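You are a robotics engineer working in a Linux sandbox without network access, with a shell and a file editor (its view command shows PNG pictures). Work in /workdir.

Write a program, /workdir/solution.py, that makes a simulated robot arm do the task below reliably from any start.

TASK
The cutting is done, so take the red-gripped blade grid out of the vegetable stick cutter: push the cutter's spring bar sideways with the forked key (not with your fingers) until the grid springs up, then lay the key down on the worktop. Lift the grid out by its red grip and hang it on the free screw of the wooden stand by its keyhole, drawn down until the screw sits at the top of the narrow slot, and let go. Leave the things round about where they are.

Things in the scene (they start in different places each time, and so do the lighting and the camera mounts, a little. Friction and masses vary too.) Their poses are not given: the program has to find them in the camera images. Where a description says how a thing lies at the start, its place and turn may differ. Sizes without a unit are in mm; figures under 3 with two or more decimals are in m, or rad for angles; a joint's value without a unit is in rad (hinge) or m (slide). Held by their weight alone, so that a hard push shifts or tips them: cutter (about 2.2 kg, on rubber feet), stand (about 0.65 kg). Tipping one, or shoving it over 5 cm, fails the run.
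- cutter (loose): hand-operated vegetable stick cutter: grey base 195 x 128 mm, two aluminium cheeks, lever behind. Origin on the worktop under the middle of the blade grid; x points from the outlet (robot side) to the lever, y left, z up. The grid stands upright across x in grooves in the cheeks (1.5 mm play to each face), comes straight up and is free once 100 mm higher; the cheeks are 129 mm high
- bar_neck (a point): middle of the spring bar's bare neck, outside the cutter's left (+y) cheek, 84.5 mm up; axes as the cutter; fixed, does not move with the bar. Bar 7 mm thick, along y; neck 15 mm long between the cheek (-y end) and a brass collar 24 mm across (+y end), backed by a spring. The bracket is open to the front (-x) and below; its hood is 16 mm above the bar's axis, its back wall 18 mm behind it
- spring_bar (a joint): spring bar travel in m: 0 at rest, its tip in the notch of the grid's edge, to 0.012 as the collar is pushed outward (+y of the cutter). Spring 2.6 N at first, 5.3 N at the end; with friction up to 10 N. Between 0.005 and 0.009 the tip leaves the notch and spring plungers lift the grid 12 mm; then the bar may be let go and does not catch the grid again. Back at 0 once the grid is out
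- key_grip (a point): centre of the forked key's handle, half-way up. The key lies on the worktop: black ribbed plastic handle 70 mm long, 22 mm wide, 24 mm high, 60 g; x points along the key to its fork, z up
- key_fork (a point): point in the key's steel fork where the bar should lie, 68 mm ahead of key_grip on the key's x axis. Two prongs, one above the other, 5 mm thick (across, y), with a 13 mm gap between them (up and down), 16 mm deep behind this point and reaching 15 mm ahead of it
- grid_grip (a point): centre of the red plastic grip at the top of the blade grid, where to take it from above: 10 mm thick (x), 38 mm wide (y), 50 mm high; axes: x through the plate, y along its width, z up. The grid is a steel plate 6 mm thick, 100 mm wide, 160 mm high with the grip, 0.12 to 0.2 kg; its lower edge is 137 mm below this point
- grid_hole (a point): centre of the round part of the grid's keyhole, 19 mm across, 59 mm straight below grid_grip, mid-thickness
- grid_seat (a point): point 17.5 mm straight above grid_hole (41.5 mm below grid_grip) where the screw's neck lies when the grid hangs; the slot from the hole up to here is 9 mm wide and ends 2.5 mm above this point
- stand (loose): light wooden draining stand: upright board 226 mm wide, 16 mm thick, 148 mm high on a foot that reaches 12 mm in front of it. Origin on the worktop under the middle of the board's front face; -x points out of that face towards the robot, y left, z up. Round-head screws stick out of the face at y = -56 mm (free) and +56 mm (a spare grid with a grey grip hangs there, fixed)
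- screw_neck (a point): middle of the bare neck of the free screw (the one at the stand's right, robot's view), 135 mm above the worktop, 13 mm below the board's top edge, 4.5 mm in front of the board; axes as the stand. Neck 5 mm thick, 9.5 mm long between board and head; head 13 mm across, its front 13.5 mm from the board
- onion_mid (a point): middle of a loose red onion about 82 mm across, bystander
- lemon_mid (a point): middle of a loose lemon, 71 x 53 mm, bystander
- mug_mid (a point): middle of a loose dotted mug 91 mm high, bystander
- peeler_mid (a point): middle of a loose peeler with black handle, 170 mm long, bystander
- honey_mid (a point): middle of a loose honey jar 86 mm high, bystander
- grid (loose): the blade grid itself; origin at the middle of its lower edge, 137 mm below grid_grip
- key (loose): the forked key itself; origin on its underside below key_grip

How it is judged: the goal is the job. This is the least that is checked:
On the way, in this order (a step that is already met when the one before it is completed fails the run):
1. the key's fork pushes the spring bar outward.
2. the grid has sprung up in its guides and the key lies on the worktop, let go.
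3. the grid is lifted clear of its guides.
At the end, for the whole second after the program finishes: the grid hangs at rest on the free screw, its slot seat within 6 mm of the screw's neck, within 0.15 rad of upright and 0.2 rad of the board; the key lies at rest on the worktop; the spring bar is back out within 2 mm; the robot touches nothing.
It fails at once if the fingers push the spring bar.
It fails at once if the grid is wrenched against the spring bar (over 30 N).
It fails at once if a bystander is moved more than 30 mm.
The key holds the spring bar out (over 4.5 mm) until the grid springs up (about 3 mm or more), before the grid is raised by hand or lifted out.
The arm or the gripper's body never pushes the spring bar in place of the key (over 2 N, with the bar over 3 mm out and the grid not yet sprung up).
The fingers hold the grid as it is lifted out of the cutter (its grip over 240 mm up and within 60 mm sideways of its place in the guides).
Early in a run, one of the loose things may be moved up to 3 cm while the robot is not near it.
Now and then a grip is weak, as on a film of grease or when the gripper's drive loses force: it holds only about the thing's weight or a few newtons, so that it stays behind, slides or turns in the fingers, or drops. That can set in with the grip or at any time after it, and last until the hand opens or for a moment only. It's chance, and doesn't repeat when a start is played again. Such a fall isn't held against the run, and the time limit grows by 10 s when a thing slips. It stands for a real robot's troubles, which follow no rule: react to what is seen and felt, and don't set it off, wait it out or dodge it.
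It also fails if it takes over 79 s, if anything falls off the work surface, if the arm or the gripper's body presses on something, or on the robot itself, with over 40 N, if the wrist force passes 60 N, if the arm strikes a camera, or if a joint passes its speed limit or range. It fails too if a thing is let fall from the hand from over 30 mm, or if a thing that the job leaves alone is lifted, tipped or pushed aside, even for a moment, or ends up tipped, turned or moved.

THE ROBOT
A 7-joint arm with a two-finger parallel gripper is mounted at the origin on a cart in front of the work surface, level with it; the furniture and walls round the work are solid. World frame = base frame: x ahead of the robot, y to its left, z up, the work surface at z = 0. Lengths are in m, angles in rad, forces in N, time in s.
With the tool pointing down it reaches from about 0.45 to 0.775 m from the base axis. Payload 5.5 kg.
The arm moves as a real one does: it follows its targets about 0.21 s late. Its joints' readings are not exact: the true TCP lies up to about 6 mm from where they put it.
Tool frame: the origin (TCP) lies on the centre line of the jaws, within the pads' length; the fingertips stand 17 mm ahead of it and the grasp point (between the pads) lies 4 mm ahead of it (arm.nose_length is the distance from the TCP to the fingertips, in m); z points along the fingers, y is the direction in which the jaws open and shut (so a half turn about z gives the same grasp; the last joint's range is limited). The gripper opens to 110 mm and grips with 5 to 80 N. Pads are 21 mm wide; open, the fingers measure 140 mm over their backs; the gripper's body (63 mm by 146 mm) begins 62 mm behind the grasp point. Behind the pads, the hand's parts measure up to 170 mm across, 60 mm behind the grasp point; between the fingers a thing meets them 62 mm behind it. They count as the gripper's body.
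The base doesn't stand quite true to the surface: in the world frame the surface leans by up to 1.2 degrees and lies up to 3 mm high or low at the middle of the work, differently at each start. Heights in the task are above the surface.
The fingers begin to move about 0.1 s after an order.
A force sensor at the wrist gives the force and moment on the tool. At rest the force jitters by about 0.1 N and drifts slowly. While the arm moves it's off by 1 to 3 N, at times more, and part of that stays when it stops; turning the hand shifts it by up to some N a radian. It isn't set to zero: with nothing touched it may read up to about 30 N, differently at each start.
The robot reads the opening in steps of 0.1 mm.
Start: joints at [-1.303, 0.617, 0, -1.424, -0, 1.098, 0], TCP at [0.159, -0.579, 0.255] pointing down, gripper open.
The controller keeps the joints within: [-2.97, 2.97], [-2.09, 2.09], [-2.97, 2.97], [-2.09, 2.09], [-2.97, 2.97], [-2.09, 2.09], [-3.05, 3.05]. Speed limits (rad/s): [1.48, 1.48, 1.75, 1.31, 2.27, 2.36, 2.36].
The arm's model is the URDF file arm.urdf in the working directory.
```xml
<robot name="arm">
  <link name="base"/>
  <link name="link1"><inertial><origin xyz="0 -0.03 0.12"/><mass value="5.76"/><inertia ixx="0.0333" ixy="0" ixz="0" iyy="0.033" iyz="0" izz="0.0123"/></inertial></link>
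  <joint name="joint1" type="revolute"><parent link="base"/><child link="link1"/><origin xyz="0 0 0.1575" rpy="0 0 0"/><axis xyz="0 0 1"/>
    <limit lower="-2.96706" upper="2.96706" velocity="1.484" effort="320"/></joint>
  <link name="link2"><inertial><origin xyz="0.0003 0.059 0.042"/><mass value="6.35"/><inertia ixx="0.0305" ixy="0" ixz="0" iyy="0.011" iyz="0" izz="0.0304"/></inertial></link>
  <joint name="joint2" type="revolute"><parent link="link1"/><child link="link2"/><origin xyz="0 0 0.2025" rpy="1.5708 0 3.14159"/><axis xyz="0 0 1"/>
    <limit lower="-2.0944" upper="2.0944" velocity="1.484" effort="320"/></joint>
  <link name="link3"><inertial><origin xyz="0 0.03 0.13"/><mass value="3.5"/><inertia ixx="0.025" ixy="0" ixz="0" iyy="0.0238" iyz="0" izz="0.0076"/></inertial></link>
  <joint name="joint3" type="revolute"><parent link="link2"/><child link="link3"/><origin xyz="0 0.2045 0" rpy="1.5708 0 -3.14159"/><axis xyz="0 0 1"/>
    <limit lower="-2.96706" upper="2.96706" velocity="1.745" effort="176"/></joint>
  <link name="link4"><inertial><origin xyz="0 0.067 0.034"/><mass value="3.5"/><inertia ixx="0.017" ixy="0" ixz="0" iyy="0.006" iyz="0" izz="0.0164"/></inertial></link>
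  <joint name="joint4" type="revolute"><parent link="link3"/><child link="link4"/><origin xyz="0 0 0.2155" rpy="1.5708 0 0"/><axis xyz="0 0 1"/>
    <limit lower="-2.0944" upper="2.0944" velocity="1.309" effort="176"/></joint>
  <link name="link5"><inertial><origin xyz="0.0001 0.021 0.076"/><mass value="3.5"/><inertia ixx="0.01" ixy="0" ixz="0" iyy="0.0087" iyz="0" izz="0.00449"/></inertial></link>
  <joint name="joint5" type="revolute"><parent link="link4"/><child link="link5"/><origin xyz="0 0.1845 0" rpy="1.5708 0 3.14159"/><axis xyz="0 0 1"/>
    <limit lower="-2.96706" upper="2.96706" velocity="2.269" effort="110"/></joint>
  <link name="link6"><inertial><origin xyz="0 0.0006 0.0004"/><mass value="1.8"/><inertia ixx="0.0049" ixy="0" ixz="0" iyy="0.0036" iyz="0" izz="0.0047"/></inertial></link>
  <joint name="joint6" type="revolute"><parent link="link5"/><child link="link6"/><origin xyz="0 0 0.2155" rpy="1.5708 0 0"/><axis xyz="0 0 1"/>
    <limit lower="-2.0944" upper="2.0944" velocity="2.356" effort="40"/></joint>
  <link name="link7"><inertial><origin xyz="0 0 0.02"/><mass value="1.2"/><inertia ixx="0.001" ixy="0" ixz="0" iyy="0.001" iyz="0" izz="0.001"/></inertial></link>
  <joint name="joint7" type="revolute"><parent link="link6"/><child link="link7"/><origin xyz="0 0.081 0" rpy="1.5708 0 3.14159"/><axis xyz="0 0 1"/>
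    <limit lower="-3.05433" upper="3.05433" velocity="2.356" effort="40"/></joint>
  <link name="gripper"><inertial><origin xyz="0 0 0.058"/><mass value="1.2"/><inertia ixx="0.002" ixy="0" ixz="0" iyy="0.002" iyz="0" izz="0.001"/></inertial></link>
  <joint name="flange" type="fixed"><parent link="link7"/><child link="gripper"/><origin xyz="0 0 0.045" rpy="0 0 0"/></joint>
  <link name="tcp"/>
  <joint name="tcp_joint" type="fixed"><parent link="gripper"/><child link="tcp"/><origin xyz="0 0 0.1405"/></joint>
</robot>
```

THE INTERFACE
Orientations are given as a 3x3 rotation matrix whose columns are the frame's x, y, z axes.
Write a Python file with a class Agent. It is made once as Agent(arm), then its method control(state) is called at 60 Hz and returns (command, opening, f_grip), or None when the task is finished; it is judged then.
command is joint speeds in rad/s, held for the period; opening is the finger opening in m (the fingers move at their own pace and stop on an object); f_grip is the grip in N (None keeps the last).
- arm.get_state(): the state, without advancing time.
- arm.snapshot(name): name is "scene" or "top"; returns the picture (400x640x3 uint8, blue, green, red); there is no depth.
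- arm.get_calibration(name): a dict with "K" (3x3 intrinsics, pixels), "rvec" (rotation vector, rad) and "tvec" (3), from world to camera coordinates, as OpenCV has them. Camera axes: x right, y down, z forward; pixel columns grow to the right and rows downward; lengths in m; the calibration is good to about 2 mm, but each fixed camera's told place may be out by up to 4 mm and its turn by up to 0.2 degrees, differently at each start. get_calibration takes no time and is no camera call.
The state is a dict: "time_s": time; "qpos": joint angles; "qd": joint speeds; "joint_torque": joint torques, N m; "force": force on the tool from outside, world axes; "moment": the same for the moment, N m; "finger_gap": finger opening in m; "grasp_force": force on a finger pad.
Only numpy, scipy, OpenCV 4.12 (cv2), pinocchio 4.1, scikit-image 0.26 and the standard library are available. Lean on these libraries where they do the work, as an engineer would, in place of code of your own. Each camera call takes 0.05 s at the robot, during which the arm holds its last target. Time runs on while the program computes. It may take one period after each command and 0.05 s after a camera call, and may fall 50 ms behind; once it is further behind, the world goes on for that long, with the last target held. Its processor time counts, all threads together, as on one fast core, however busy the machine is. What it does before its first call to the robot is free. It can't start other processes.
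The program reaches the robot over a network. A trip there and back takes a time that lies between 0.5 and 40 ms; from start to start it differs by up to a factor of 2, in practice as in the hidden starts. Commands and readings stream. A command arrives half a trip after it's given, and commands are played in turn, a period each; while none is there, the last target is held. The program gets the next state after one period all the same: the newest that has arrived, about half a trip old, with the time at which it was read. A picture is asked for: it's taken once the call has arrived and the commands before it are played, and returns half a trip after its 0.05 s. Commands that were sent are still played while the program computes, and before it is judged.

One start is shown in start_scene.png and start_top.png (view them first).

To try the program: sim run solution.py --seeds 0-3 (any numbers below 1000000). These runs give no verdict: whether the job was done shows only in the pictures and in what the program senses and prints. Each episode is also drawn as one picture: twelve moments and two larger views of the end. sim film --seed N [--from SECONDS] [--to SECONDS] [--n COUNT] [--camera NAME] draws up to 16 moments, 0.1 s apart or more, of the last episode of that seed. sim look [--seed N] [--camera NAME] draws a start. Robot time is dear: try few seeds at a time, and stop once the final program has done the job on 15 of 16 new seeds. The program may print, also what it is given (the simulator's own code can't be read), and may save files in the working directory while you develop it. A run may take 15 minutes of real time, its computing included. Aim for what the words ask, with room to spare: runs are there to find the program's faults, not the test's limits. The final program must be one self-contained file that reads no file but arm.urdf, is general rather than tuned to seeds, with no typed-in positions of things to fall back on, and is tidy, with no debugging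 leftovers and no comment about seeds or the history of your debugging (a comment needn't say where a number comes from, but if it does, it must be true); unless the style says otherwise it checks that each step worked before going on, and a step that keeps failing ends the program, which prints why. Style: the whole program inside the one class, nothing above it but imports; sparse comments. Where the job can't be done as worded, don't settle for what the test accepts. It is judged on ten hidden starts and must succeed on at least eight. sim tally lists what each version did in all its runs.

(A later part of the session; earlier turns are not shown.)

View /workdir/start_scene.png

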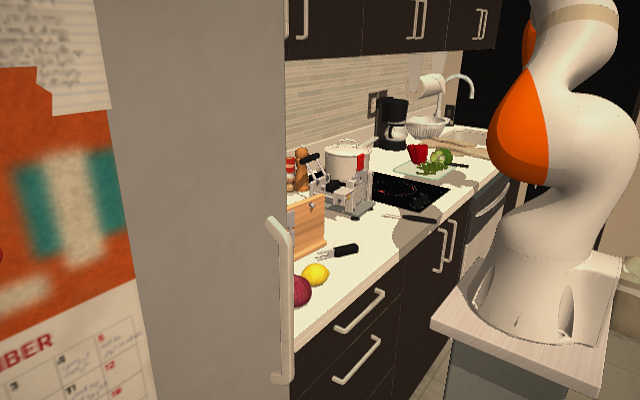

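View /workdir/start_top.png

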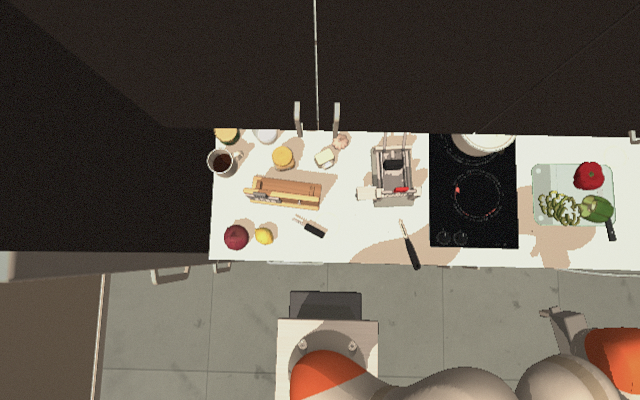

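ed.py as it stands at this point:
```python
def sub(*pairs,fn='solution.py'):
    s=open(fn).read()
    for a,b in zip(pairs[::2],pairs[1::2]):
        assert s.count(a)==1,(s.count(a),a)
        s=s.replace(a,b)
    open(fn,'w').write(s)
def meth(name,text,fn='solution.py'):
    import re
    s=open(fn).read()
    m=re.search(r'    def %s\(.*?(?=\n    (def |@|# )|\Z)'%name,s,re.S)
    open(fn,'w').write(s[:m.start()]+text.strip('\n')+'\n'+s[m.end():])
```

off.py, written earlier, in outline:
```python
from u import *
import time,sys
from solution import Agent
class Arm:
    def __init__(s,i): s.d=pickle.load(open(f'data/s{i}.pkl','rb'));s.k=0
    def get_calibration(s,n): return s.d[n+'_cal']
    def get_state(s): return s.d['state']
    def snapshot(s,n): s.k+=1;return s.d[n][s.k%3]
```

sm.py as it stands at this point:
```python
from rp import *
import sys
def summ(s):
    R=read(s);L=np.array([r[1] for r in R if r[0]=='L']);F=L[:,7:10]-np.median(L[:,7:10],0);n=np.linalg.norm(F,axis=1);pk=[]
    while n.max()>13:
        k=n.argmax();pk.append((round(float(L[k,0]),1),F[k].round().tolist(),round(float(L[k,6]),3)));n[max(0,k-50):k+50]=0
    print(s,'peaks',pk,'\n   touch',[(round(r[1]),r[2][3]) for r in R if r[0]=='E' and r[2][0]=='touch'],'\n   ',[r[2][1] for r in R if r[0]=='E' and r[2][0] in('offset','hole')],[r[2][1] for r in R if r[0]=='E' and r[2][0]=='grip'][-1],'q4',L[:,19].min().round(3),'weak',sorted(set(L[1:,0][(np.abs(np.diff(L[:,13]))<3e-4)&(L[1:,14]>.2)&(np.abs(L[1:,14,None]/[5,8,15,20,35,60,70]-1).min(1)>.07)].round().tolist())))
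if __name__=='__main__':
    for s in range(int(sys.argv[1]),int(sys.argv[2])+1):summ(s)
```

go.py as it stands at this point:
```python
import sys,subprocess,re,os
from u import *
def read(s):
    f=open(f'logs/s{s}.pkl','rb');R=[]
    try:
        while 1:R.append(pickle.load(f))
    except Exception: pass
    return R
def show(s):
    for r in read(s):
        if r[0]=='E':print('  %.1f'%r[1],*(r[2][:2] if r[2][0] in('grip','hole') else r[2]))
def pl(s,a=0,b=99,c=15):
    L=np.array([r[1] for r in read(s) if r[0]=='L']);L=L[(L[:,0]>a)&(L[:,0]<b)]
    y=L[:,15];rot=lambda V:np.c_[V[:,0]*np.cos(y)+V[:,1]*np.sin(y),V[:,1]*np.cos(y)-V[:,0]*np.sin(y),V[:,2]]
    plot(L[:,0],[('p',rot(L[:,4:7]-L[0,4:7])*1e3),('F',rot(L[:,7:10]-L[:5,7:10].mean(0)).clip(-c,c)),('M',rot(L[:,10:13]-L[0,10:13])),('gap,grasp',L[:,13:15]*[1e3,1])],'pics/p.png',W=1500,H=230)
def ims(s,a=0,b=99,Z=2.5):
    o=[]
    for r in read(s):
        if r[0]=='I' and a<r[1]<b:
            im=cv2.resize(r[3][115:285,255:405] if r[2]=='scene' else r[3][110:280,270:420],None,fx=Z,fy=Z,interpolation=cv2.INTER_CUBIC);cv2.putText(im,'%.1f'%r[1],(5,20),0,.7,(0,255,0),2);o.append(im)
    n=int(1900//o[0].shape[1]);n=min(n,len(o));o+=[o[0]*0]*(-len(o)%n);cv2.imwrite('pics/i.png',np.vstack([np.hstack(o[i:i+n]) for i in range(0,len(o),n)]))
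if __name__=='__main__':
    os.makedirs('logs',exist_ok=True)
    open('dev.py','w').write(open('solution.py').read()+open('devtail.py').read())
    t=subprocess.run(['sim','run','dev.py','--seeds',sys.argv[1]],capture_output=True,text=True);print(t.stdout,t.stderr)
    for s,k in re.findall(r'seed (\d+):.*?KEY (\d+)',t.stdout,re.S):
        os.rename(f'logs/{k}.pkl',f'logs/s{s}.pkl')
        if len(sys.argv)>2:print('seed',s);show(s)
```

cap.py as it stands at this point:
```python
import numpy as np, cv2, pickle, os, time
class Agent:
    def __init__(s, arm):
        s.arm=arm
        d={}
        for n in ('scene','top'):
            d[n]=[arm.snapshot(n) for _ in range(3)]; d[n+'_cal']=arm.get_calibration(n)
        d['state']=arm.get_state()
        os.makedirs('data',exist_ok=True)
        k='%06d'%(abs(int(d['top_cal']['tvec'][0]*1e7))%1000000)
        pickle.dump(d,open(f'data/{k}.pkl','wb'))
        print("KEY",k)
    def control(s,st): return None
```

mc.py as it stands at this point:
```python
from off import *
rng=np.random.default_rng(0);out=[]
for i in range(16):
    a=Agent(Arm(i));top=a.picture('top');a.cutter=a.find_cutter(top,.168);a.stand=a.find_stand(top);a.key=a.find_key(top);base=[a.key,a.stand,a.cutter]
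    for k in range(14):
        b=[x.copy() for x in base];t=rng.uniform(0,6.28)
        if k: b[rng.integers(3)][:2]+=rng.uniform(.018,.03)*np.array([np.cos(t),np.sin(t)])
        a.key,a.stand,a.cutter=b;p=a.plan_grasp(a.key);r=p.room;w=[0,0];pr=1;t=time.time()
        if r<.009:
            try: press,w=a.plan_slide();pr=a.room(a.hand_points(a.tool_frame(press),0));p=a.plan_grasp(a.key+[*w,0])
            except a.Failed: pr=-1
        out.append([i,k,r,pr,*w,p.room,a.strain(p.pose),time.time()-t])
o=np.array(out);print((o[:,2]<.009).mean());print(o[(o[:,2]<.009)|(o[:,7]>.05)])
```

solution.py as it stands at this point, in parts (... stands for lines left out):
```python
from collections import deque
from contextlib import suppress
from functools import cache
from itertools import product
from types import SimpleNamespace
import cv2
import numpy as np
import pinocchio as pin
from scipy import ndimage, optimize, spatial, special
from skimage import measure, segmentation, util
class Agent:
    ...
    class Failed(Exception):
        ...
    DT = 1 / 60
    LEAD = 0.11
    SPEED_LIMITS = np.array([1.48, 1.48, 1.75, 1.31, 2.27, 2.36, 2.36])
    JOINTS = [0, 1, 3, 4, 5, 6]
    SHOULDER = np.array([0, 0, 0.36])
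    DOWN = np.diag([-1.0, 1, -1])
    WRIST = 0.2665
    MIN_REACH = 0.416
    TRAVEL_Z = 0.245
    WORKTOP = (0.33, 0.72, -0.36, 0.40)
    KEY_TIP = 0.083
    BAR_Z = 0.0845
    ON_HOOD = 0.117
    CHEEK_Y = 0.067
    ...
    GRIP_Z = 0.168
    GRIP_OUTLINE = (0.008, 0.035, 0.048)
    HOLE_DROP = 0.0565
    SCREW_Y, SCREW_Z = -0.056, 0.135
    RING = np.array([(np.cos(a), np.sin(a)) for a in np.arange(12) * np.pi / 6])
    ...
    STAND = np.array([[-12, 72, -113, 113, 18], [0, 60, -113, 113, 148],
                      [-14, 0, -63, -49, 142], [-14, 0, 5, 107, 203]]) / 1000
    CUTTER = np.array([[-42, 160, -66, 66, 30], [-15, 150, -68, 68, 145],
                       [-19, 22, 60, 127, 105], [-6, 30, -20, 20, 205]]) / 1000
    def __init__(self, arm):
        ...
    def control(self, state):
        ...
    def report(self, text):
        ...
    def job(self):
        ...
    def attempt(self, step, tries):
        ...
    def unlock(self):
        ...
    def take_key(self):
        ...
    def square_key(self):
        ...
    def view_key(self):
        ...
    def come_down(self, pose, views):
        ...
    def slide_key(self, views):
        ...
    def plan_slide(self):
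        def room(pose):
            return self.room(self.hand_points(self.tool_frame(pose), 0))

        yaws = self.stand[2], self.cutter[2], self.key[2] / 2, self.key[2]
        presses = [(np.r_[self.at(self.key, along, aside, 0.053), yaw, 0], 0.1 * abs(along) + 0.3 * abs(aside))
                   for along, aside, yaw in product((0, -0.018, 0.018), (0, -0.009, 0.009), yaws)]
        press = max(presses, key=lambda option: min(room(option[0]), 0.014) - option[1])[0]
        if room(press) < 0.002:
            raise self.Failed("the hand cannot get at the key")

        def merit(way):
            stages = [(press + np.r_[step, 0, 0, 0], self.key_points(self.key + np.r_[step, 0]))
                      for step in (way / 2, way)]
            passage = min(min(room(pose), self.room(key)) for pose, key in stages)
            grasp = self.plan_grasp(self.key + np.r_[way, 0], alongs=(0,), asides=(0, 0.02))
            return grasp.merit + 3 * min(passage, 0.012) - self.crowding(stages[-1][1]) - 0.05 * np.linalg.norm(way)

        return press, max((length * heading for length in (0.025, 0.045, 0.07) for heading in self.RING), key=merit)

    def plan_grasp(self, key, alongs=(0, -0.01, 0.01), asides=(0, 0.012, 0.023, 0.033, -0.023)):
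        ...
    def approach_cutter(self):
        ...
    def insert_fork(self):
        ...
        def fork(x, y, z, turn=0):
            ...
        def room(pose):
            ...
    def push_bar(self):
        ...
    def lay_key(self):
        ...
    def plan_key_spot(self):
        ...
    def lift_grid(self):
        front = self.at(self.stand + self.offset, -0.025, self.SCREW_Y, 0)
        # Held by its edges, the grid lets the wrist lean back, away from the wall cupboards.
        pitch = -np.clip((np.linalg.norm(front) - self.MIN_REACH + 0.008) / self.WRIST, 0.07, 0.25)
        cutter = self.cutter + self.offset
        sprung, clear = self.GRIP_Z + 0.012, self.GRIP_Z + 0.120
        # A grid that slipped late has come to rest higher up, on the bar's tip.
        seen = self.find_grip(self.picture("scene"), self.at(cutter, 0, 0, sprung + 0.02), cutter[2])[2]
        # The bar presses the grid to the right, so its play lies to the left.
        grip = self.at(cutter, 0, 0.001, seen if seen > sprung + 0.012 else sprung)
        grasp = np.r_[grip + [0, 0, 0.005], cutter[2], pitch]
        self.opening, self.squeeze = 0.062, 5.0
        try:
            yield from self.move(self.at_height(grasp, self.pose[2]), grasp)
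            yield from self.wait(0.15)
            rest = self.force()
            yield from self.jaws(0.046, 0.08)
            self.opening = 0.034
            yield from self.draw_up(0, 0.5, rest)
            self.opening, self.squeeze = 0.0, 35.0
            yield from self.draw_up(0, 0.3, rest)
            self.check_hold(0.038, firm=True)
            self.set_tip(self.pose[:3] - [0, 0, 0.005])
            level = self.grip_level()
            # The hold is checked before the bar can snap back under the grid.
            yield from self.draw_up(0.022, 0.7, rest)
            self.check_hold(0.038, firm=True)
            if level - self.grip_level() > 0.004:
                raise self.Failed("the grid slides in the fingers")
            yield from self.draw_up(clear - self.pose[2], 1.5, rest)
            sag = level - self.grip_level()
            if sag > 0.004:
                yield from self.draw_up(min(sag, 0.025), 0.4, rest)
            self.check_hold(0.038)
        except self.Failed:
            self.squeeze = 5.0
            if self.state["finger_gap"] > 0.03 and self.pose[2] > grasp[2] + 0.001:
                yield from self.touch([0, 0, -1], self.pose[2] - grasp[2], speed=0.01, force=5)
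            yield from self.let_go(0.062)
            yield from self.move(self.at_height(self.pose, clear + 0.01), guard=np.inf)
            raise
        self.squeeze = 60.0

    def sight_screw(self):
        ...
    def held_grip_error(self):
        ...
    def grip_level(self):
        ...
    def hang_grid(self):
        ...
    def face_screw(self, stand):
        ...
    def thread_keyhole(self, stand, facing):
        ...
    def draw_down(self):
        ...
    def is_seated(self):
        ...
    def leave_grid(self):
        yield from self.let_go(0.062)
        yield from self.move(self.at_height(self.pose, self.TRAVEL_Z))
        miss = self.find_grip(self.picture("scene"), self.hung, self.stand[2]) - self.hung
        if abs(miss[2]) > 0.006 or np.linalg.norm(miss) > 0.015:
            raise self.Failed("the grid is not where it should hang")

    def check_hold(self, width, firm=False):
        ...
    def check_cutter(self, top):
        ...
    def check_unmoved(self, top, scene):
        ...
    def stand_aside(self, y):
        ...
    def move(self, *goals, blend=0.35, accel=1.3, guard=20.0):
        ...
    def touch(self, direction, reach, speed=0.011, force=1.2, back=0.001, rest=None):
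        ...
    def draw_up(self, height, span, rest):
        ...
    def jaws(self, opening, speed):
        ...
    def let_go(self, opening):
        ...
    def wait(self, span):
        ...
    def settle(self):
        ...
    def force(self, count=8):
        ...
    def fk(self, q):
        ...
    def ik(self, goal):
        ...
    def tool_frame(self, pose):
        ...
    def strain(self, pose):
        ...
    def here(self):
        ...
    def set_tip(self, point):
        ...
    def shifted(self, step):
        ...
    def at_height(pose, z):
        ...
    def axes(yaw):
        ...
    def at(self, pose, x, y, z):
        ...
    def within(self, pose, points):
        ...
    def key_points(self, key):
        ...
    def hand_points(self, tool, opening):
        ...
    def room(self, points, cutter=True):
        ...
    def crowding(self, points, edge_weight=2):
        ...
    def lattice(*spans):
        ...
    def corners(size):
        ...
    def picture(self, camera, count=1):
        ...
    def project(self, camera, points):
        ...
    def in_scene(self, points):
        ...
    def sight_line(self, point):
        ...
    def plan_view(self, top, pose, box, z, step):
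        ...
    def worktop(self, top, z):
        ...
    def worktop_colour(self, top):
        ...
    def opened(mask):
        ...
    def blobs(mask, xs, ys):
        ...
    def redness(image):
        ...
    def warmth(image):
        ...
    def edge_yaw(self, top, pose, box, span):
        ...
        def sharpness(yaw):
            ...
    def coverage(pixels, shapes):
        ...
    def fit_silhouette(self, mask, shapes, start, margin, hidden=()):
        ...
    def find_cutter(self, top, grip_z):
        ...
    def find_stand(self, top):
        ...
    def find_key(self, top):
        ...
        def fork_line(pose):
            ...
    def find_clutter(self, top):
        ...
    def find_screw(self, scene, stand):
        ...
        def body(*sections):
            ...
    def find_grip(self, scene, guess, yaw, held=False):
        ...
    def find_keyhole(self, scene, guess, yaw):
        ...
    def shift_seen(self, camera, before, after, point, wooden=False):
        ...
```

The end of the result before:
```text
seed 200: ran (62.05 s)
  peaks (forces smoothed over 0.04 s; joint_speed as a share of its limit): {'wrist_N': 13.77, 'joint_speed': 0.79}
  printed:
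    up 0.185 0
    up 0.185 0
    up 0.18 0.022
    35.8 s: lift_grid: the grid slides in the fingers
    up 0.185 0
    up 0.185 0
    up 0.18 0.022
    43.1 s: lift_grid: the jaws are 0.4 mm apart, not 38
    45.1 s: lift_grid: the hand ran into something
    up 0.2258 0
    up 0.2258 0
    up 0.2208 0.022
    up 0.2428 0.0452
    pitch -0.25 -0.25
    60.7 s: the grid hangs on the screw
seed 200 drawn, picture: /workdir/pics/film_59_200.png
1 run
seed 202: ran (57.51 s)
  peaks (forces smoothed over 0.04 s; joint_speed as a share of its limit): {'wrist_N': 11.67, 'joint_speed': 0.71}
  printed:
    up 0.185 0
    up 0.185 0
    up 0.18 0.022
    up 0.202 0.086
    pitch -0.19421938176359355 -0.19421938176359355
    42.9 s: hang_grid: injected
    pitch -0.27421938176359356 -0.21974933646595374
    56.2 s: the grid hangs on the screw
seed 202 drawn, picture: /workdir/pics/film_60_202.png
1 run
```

```bash
cd /workdir; sim film --seed 200 --from 43.6 --to 46.4 --n 8 --camera scene; python3 -c "
import cv2,numpy as np,glob,os
a=cv2.imread(max(glob.glob('pics/part*'),key=os.path.getmtime));print(a.shape)
o=[cv2.resize(a[r*225+50:r*225+130,c*300+130:c*300+210],(400,400),interpolation=cv2.INTER_CUBIC) for r in range(2) for c in range(4)]
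cv2.imwrite('pics/f.png',np.vstack([np.hstack(o[:4]),np.hstack(o[4:])]))"
```

View /workdir/pics/f.png

```text
picture: /workdir/pics/part_2_200.png
(900, 1200, 3)
```

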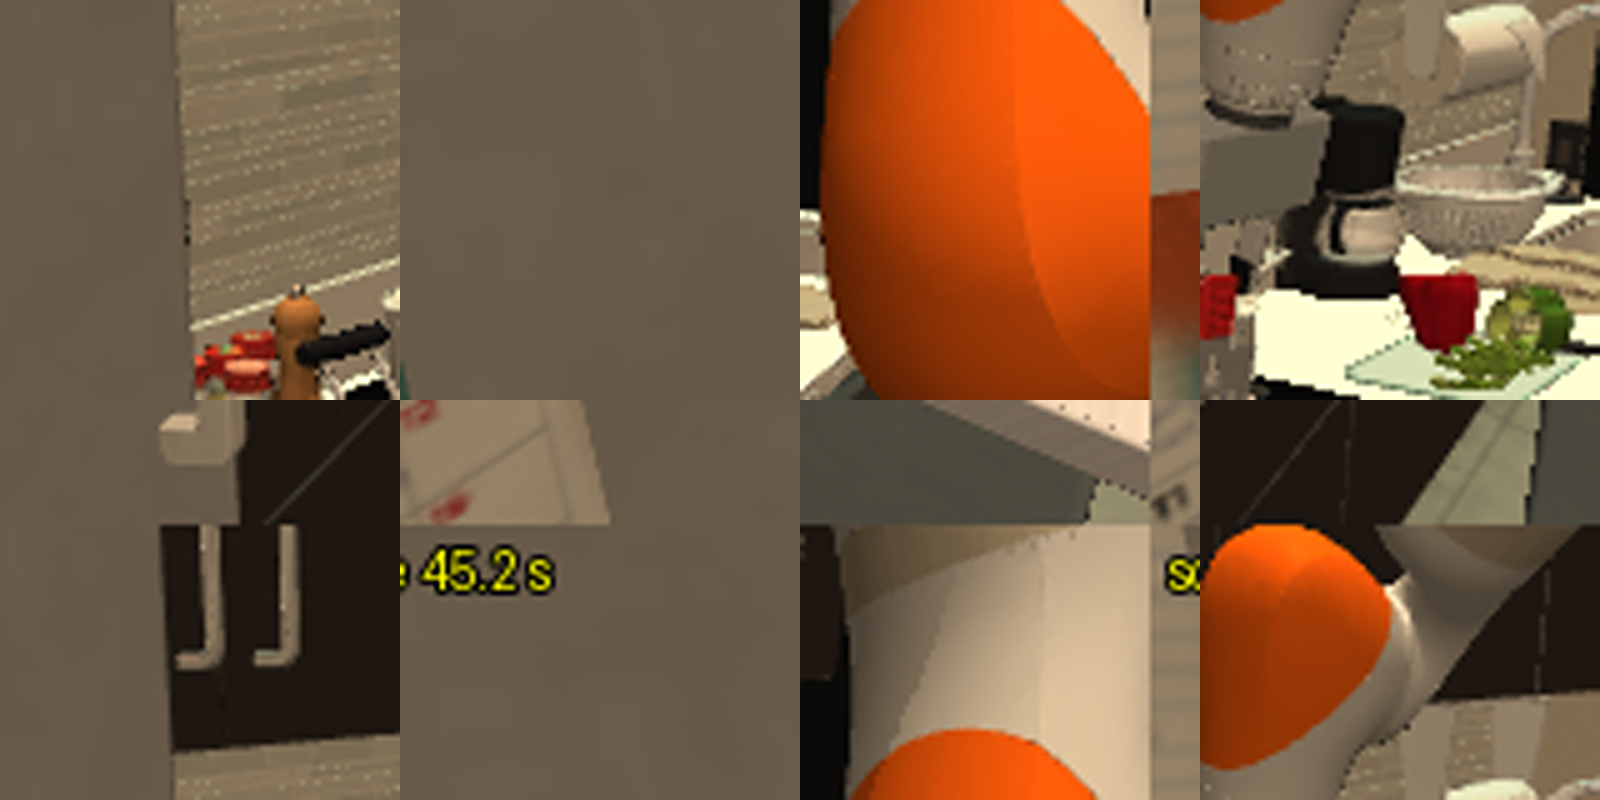

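```bash
cd /workdir; python3 -c "
import cv2,numpy as np
a=cv2.imread('pics/part_2_200.png')
o=[cv2.resize(a[k//3*300+70:k//3*300+170,k%3*400+180:k%3*400+280],(400,400),interpolation=cv2.INTER_CUBIC) for k in range(8)]
cv2.imwrite('pics/f.png',np.vstack([np.hstack(o[:4]),np.hstack(o[4:])]))"
```

View /workdir/pics/f.png

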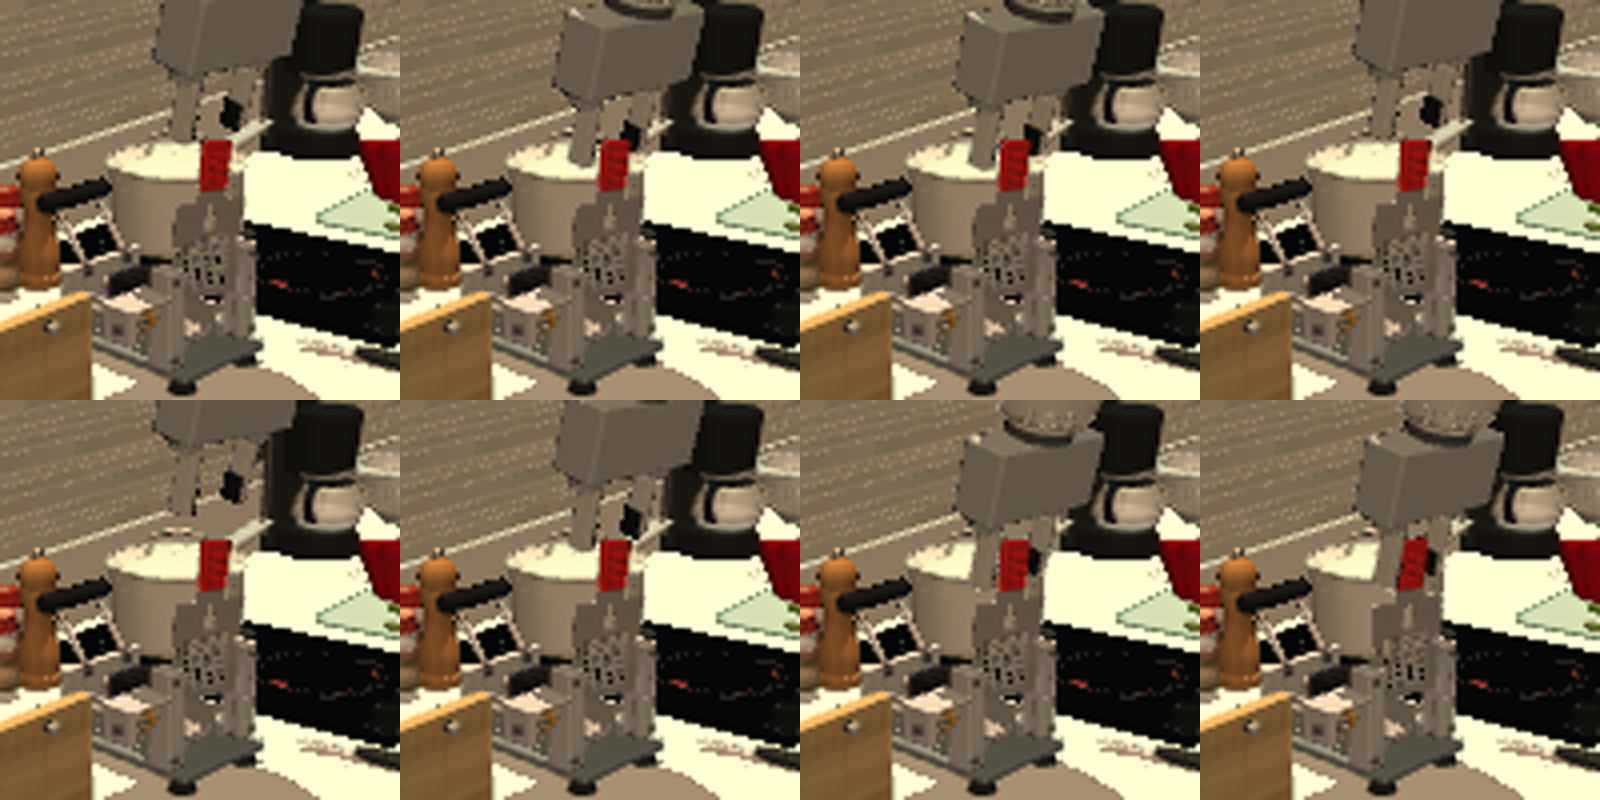

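```bash
cd /workdir; python3 - <<'E'
from ed import *
sub('self.opening, self.squeeze = 0.062, 5.0','self.opening, self.squeeze = 0.085, 5.0')
E
sim run solution.py --seeds 300-315 > final.txt; grep -v 'printed\|drawn' final.txt
```

```text
seed 300: ran (50.17 s)
  peaks (forces smoothed over 0.04 s; joint_speed as a share of its limit): {'wrist_N': 15.45, 'joint_speed': 0.84}
    48.8 s: the grid hangs on the screw
seed 301: ran (50.79 s, 0.25 s of it while the program computed)
  peaks (forces smoothed over 0.04 s; joint_speed as a share of its limit): {'wrist_N': 15.57, 'joint_speed': 0.64}
    4.1 s: take_key: the stand or the key has been moved
    49.4 s: the grid hangs on the screw
seed 302: ran (69.12 s, 0.05 s of it while the program computed)
  peaks (forces smoothed over 0.04 s; joint_speed as a share of its limit): {'wrist_N': 15.52, 'joint_speed': 0.72}
    4.0 s: take_key: the stand or the key has been moved
    18.5 s: using the key: the fork did not feel the hood
    24.2 s: unlock: the grid has not sprung up
    50.8 s: the free screw is not seen
    67.8 s: giving up: the red grip is not where it is expected
seed 303: ran (59.54 s, 0.27 s of it while the program computed)
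  peaks (forces smoothed over 0.04 s; joint_speed as a share of its limit): {'wrist_N': 22.44, 'joint_speed': 0.75}
    58.2 s: the grid hangs on the screw
seed 304: ran (52.63 s, 0.05 s of it while the program computed)
  peaks (forces smoothed over 0.04 s; joint_speed as a share of its limit): {'wrist_N': 12.75, 'joint_speed': 0.87}
    4.7 s: take_key: the stand or the key has been moved
    51.3 s: the grid hangs on the screw
seed 305: ran (52.1 s, 0.11 s of it while the program computed)
  peaks (forces smoothed over 0.04 s; joint_speed as a share of its limit): {'wrist_N': 10.15, 'joint_speed': 0.75}
    4.0 s: take_key: the stand or the key has been moved
    50.8 s: the grid hangs on the screw
seed 306: ran (61.28 s, 0.28 s of it while the program computed)
  peaks (forces smoothed over 0.04 s; joint_speed as a share of its limit): {'wrist_N': 15.46, 'joint_speed': 0.69}
    3.9 s: take_key: the stand or the key has been moved
    59.9 s: the grid hangs on the screw
seed 307: ran (64.06 s, 0.17 s of it while the program computed)
  peaks (forces smoothed over 0.04 s; joint_speed as a share of its limit): {'wrist_N': 15.46, 'joint_speed': 0.76}
    4.5 s: take_key: the stand or the key has been moved
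    62.7 s: the grid hangs on the screw
seed 308: ran (62.78 s, 0.43 s of it while the program computed)
  peaks (forces smoothed over 0.04 s; joint_speed as a share of its limit): {'wrist_N': 15.59, 'joint_speed': 0.76}
    4.2 s: take_key: the stand or the key has been moved
    61.4 s: the grid hangs on the screw
seed 309: ran (51.41 s, 0.05 s of it while the program computed)
  peaks (forces smoothed over 0.04 s; joint_speed as a share of its limit): {'wrist_N': 8.53, 'joint_speed': 0.71}
    4.2 s: take_key: the stand or the key has been moved
    50.1 s: the grid hangs on the screw
seed 310: ran (51.76 s, 0.07 s of it while the program computed)
  peaks (forces smoothed over 0.04 s; joint_speed as a share of its limit): {'wrist_N': 14.77, 'joint_speed': 0.66}
    34.3 s: lift_grid: the grip is weak
    50.4 s: the grid hangs on the screw
seed 311: stopped at 79.00 s: out of time (79.0 s, 0.96 s of it while the program computed)
  peaks (forces smoothed over 0.04 s; joint_speed as a share of its limit): {'wrist_N': 19.64, 'joint_speed': 0.64}
    13.4 s: take_key: there is no room for the hand at the key
    24.7 s: take_key: there is no room for the hand at the key
    36.4 s: take_key: there is no room for the hand at the key
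    47.7 s: take_key: there is no room for the hand at the key
    47.7 s: unlock: take_key failed 4 times
    59.0 s: take_key: there is no room for the hand at the key
    70.8 s: take_key: there is no room for the hand at the key
seed 312: ran (59.0 s, 0.18 s of it while the program computed)
  peaks (forces smoothed over 0.04 s; joint_speed as a share of its limit): {'wrist_N': 19.26, 'joint_speed': 0.73}
    57.6 s: the grid hangs on the screw
seed 313: ran (65.72 s, 0.44 s of it while the program computed)
  peaks (forces smoothed over 0.04 s; joint_speed as a share of its limit): {'wrist_N': 17.38, 'joint_speed': 0.73}
    4.5 s: take_key: the stand or the key has been moved
    64.4 s: the grid hangs on the screw
seed 314: ran (50.09 s)
  peaks (forces smoothed over 0.04 s; joint_speed as a share of its limit): {'wrist_N': 14.8, 'joint_speed': 0.72}
    48.7 s: the grid hangs on the screw
seed 315: ran (59.52 s, 0.11 s of it while the program computed)
  peaks (forces smoothed over 0.04 s; joint_speed as a share of its limit): {'wrist_N': 7.82, 'joint_speed': 0.73}
    38.0 s: lift_grid: the jaws are 0.4 mm apart, not 38
    41.8 s: lift_grid: the grip is weak
    58.2 s: the grid hangs on the screw
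16 run
```

```bash
cd /workdir; cat > ends.py <<'E'
import cv2,numpy as np,re,sys
o=[]
for s,f in re.findall(r'seed (\d+) drawn, picture: (\S+)',open(sys.argv[1]).read()):
    a=cv2.imread(f)[675:];im=cv2.resize(np.hstack([a[150:310,175:435],a[165:325,810:1030]]),None,fx=1.35,fy=1.35,interpolation=cv2.INTER_CUBIC);cv2.putText(im,s,(3,18),0,.6,(255,0,0),2);o.append(im)
o+=[o[0]*0]*(-len(o)%3);cv2.imwrite('pics/f.png',np.vstack([np.hstack(o[i:i+3]) for i in range(0,len(o),3)]))
E
python3 ends.py final.txt; cp $(grep -o '/workdir/pics/film_[0-9]*_311.png' final.txt) pics/i.png; sim run cap.py --seeds 311,302 > o.txt; python3 - <<'E'
import re,os
for s,k in re.findall(r'seed (\d+):.*?KEY (\d+)',open('o.txt').read(),re.S): os.rename(f'data/{k}.pkl',f'data/s{s}.pkl')
from off import *
for i in 302,311:
    a=Agent(Arm(i));top=a.picture('top');a.cutter=a.find_cutter(top,.168);a.stand=a.find_stand(top);a.key=a.find_key(top);a.clutter=a.find_clutter(top);print(a.cutter,a.stand,a.key,a.plan_grasp(a.key))
for k in range(3):
    p,w=a.plan_slide();a.key[:2]+=w;g=a.plan_grasp(a.key);print(p,w,g,a.strain(g.pose))
E
```

View /workdir/pics/f.png

```text
[ 0.5537 -0.1833  0.028 ] [0.533  0.1961 0.1859] [ 0.4698 -0.0229  1.1316] namespace(pose=array([ 0.4532, -0.0041,  0.029 ,  1.1316,  0.    ]), opening=0.09, room=np.float64(0.01832787883272301), merit=np.float64(0.01491))
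[ 0.5091 -0.139   0.081 ] [0.5272 0.1326 0.1874] [0.464  0.0052 1.5297] namespace(pose=array([0.4644, 0.0152, 0.0295, 1.5297, 0.05  ]), opening=0.044, room=np.float64(-0.003304031731934866), merit=np.float64(-0.006469764228407804))
[0.4647 0.0232 0.053  0.1874 0.    ] [-0.035   0.0606] namespace(pose=array([0.429 , 0.0658, 0.029 , 1.5297, 0.    ]), opening=0.044, room=np.float64(0.02022626652254059), merit=np.float64(0.016)) 0.0
[0.429  0.0658 0.053  0.1874 0.    ] [-0.0125 -0.0217] namespace(pose=array([0.4165, 0.0442, 0.029 , 1.5297, 0.    ]), opening=0.044, room=np.float64(0.02240317136152159), merit=np.float64(0.016)) 0.0
[0.4165 0.0442 0.053  0.1874 0.    ] [0.0125 0.0217] namespace(pose=array([0.429 , 0.0658, 0.029 , 1.5297, 0.    ]), opening=0.044, room=np.float64(0.02022626652254059), merit=np.float64(0.016)) 0.0
```

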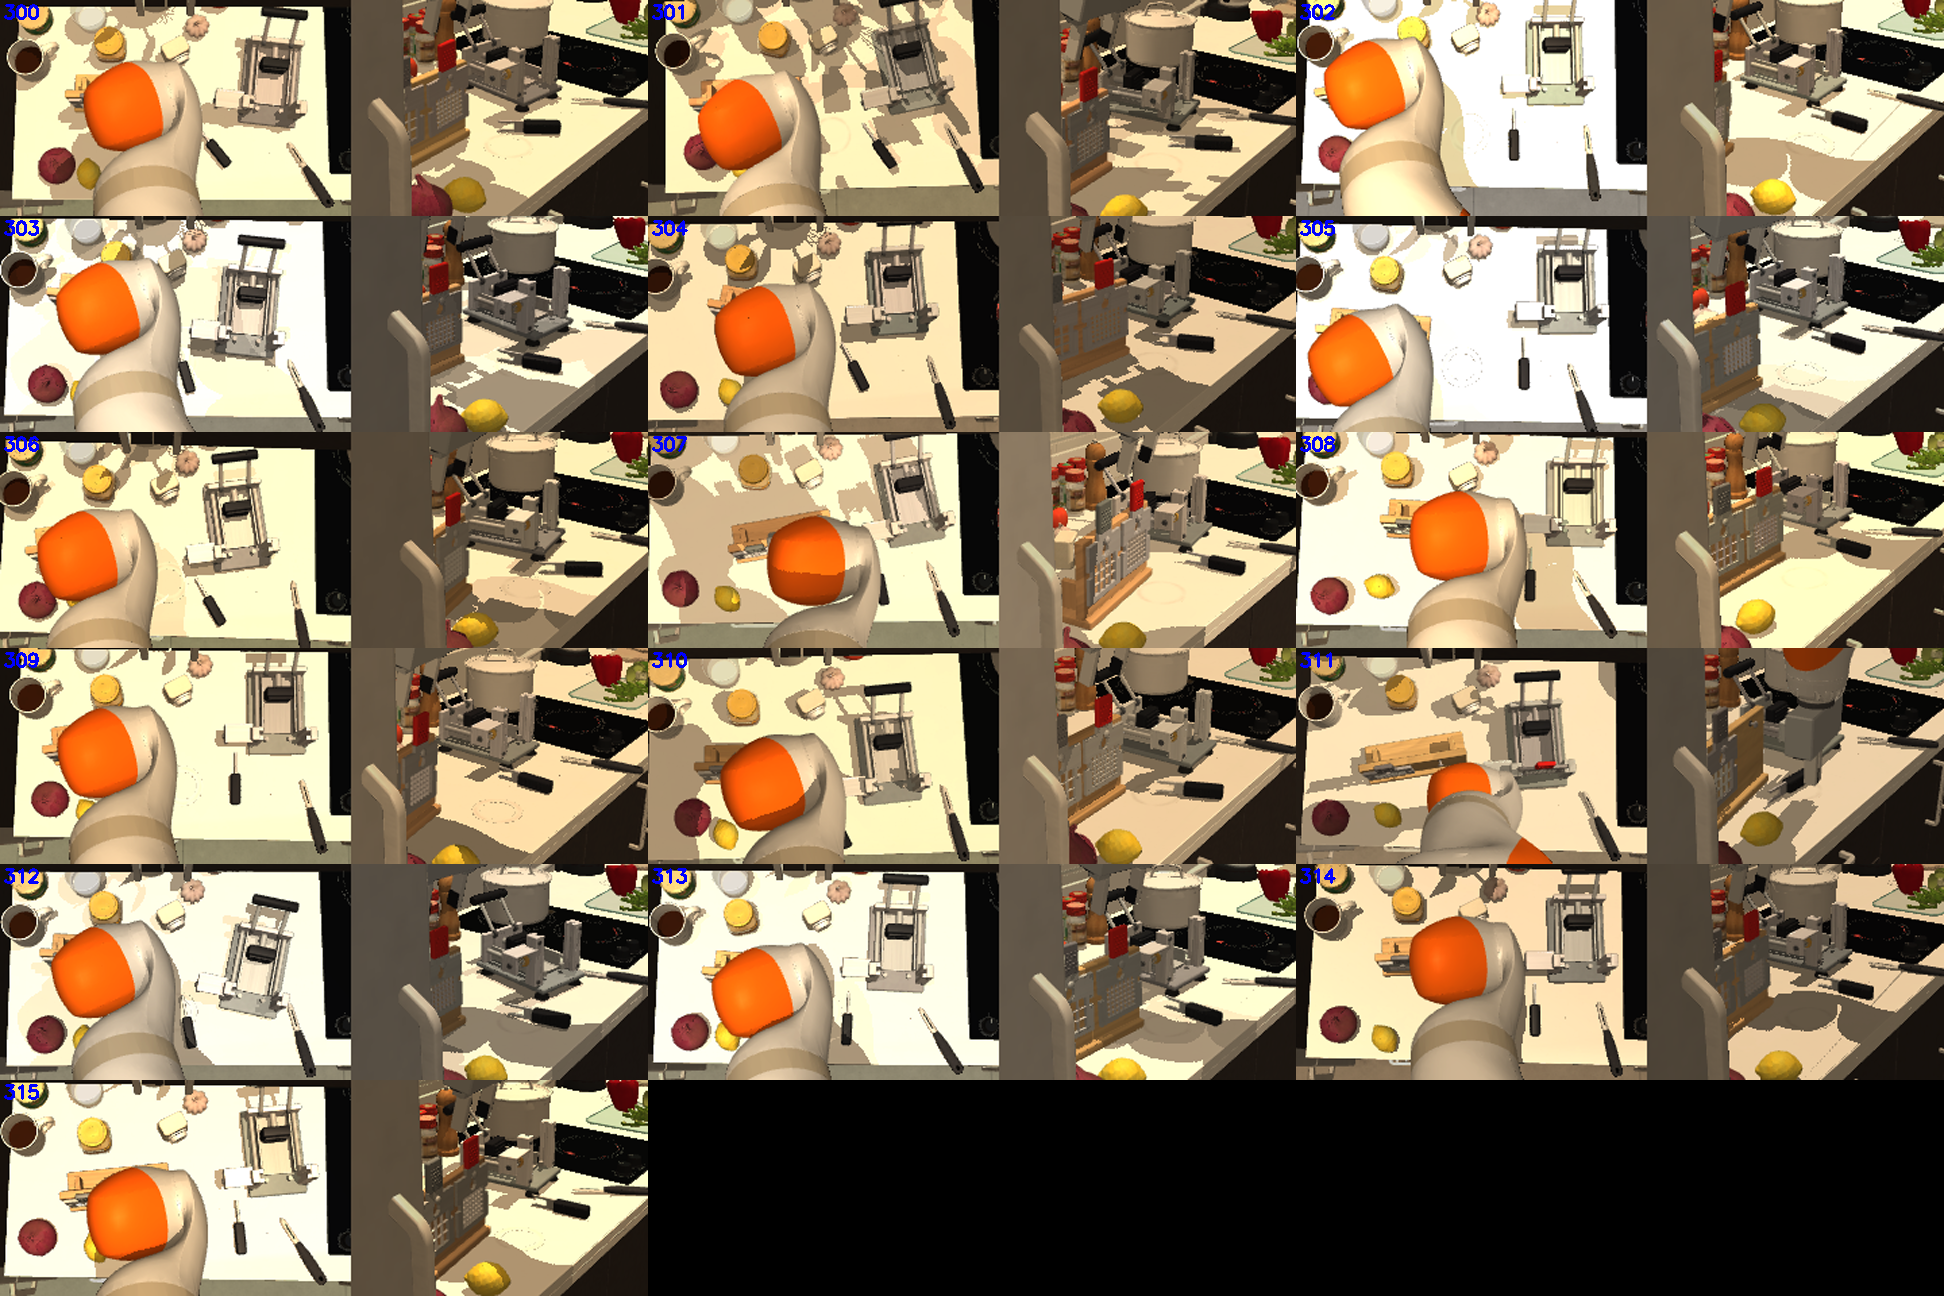

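```bash
cd /workdir; cp devtail.py devtail0.py; cat >> devtail.py <<'E'
_c=Agent.control
Agent.control=lambda s,st: None if st['time_s']>14 else _c(s,st)
E
python3 go.py 311 v; cp devtail0.py devtail.py; python3 -c "
from sm import *
pl(311,5,13,25);a=cv2.imread('pics/p.png');ims(311,1,14,1.25);b=cv2.imread('pics/i.png')[:,:1500];cv2.imwrite('pics/p.png',np.vstack([a,np.pad(b,((0,0),(0,1500-b.shape[1]),(0,0)))]))
for s in 6,10,104,106,107,109,110,112,311:
    R=read(s);t=[r[1] for r in R if r[0]=='E' and r[2][0]=='touch'][0];L=np.array([r[1] for r in R if r[0]=='L']);F=L[(L[:,0]>t+.9)&(L[:,0]<t+1.9),7:10].mean(0)-L[(L[:,0]>t-1.2)&(L[:,0]<t-.8),7:10].mean(0);print(s,F,np.hypot(*F[:2])/F[2])"
```

View /workdir/pics/p.png

```text
seed 311: ran (15.32 s, 0.44 s of it while the program computed)
  peaks (forces smoothed over 0.04 s; joint_speed as a share of its limit): {'wrist_N': 19.5, 'joint_speed': 0.64}
  printed:
    KEY 118540
    13.5 s: take_key: there is no room for the hand at the key
seed 311 drawn, picture: /workdir/pics/film_79_311.png
1 run
 
seed 311
  0.0 find_cutter [ 0.5091 -0.1388  0.081 ]
  0.0 find_stand [0.5273 0.1326 0.1867]
  0.0 find_key [0.464  0.0051 1.5297]
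  0.0 grip [-7.3 -0.6  6.2]
  2.3 find_stand [0.5075 0.1311 0.1893]
  2.3 find_key [0.4638 0.0051 1.5109]
  2.3 plan_slide (array([0.4649, 0.023 , 0.053 , 0.1893, 0.    ]), array([-0.07,  0.  ]))
  2.3 plan [ 0.018 -0.     0.053] [0.1893 0.    ] 0.006 0.0
  6.2 touch [ 0  0 -1] 22.0 0.0 [0.4649 0.0231 0.053 ]
  13.2 find_stand [0.507  0.1312 0.1913]
  13.2 find_key [0.4639 0.0051 1.5233]
  13.5 REPORT take_key: there is no room for the hand at the key
  13.8 find_stand [0.507  0.1312 0.1912]
  13.8 find_key [0.464  0.0053 1.5306]
  13.8 plan_slide (array([0.4647, 0.0233, 0.053 , 0.1912, 0.    ]), array([-0.0606,  0.035 ]))
  13.8 plan [0.018 0.    0.053] [0.1912 0.    ] 0.006 0.0
6 [-0.6044 -3.5165 10.9244] 0.32661829065779974
10 [ 2.3739 -2.1772 10.7511] 0.2996051161334147
104 [ 2.4336 -2.3321 13.1413] 0.256488932733944
106 [0.838  0.8832 4.5764] 0.266040000210491
107 [ 0.0704 -2.2037  7.3175] 0.3013059393523364
109 [ 1.1471 -1.0141  4.1265] 0.3710454938600311
110 [ 0.3086 -2.3492  7.2403] 0.3272509926006654
112 [ 0.9834 -1.1007  4.5018] 0.3278698525618185
311 [ 2.2268 -0.0569  8.2655] 0.26949320964332635
```

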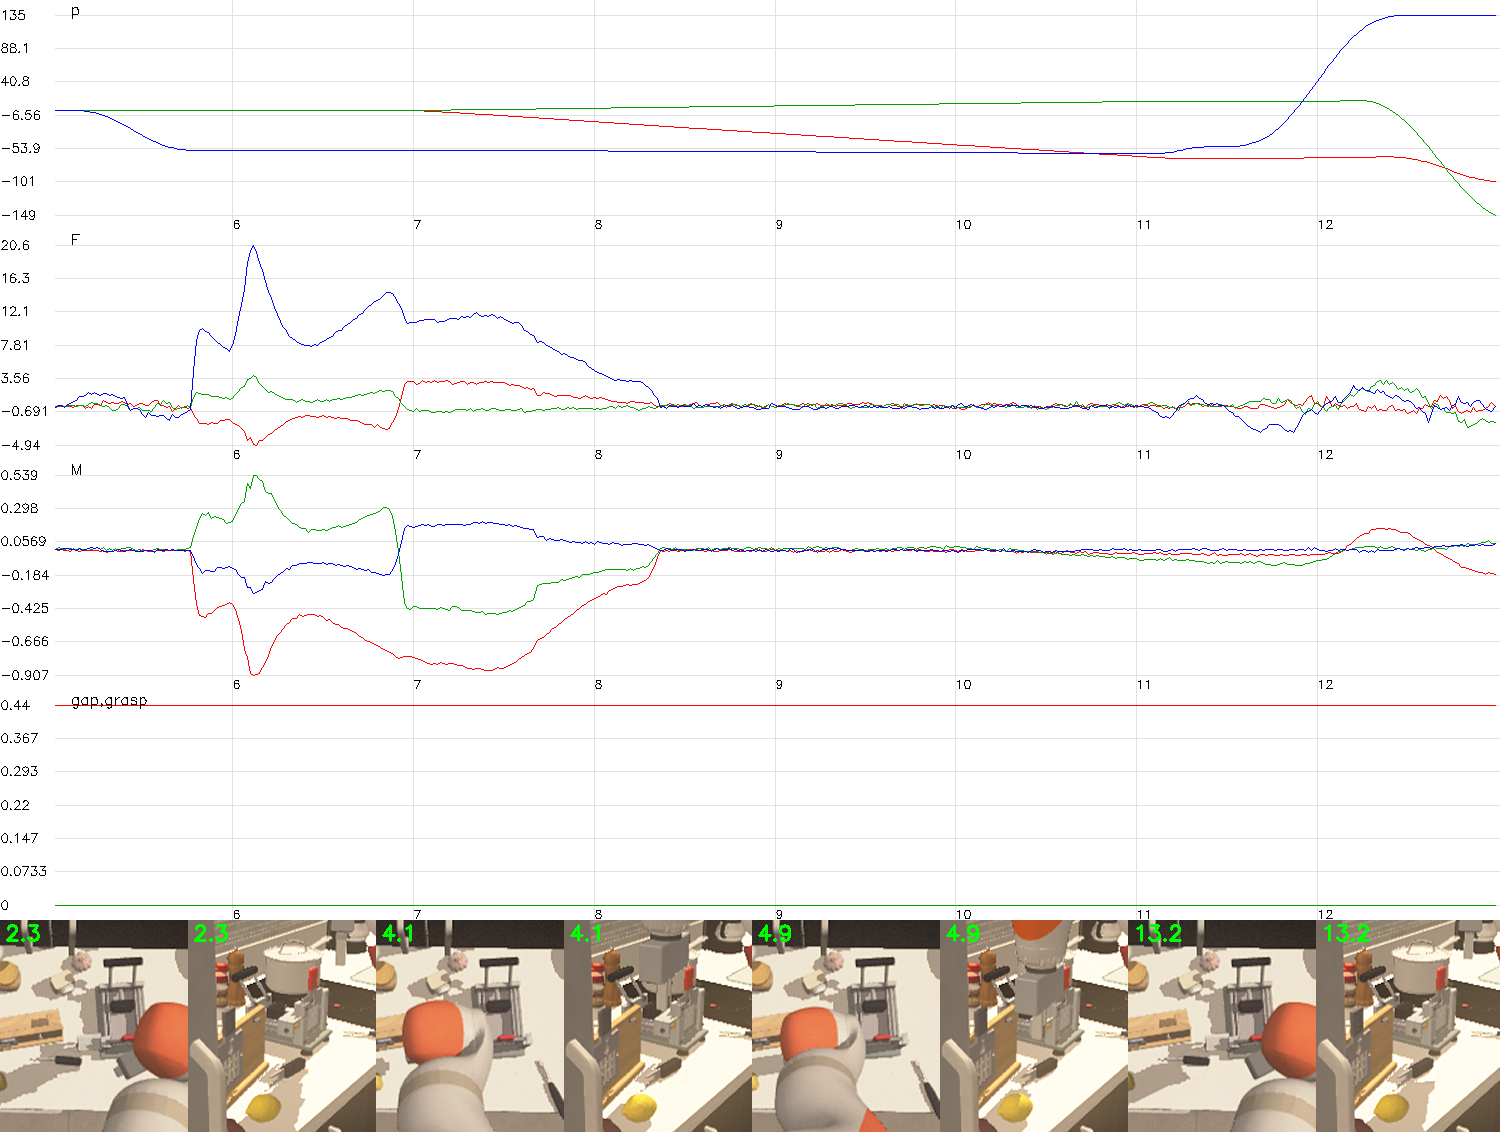

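```bash
cd /workdir; python3 - <<'E'
from ed import *
sub('''            return self.room(self.hand_points(self.tool_frame(pose), 0))''','''            return self.room(self.hand_points(self.tool_frame(self.at_height(pose, 0.040)), 0))''',
'product((0, -0.018, 0.018), (0, -0.009, 0.009), yaws)]','''product((0, -0.018, 0.018, 0.06), (0, -0.006, 0.006, 0.012), yaws)
                   if along < 0.035 or aside < 0.01]''','0.1 * abs(along) + 0.3 * abs(aside)','0.07 * abs(along) + 0.3 * abs(aside)',
'''        miss = self.find_grip(self.picture("scene"), self.hung, self.stand[2]) - self.hung
''','''        try:
            miss = self.find_grip(self.picture("scene"), self.hung, self.stand[2]) - self.hung
        except self.Failed:
            raise self.Failed("the grid was seated and let go, but the camera cannot confirm that it hangs") from None
''')
sub("a.key=a.find_key(top);base","a.key=a.find_key(top);a.clutter=a.find_clutter(top);base","a.tool_frame(press)","a.tool_frame(a.at_height(press,.04))","print(o[(o[:,2]<.009)|(o[:,7]>.05)])","print(o[(o[:,3]<.008)|(o[:,6]<.009)|(o[:,7]>.05)])",fn='mc.py')
E
python3 mc.py; python3 go.py 311 v | head -32
```

```text
0.26339285714285715
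[[ 2.      6.     -0.014   0.0024 -0.035  -0.0606  0.0159  0.0045  0.1297]
 [10.     13.     -0.0171 -1.      0.      0.     -0.0171  0.      0.0122]]
seed 311: ran (60.38 s, 0.23 s of it while the program computed)
  peaks (forces smoothed over 0.04 s; joint_speed as a share of its limit): {'wrist_N': 34.16, 'joint_speed': 0.64}
  printed:
    KEY 118540
    59.0 s: the grid hangs on the screw
seed 311 drawn, picture: /workdir/pics/film_80_311.png
1 run
 
seed 311
  0.0 find_cutter [ 0.5091 -0.1388  0.081 ]
  0.0 find_stand [0.5273 0.1326 0.1867]
  0.0 find_key [0.464  0.0051 1.5297]
  0.0 grip [-7.3 -0.6  6.2]
  2.3 find_stand [0.507  0.1311 0.1909]
  2.3 find_key [0.4638 0.0051 1.5115]
  2.3 plan_slide (array([0.4614, 0.0653, 0.053 , 0.1909, 0.    ]), array([-0.0606,  0.035 ]))
  2.3 plan [0.06  0.006 0.053] [0.1909 0.    ] 0.0106 0.0
  8.1 touch [ 0  0 -1] 22.0 9.6 [0.4614 0.0653 0.0434]
  15.2 find_stand [0.5075 0.1313 0.1899]
  15.2 find_key [0.4052 0.0396 1.5305]
  15.2 plan [0.   0.   0.03] [1.5305 0.1   ] 0.0232 0.0
  20.1 touch [ 0  0 -1] 5.0 None None
  23.6 find_cutter [ 0.509  -0.1388  0.081 ]
  26.4 touch [-0. -0. -1.] 20.0 0.2 [ 0.5068 -0.0467  0.1268]
  28.5 touch [ 0.1 -1.  -0. ] 31.0 14.2 [ 0.5081 -0.0658  0.1308]
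  31.5 touch [1.  0.1 0. ] 40.0 None None
  32.8 touch [1.  0.1 0. ] 28.0 7.7 [ 0.5131 -0.0604  0.0942]
  32.8 offset [-0.0003  0.0033  0.    ]
  33.5 touch [-0.1  1.   0. ] 9.0 4.9 [ 0.5097 -0.0558  0.0942]
  34.9 touch [-0.1  1.   0. ] 12.2 None None
  35.8 plan_key_spot [0.4633 0.0103 0.019  0.481  0.1   ]
  40.2 touch [ 0  0 -1] 15.0 10.9 [0.4635 0.0104 0.0081]
```

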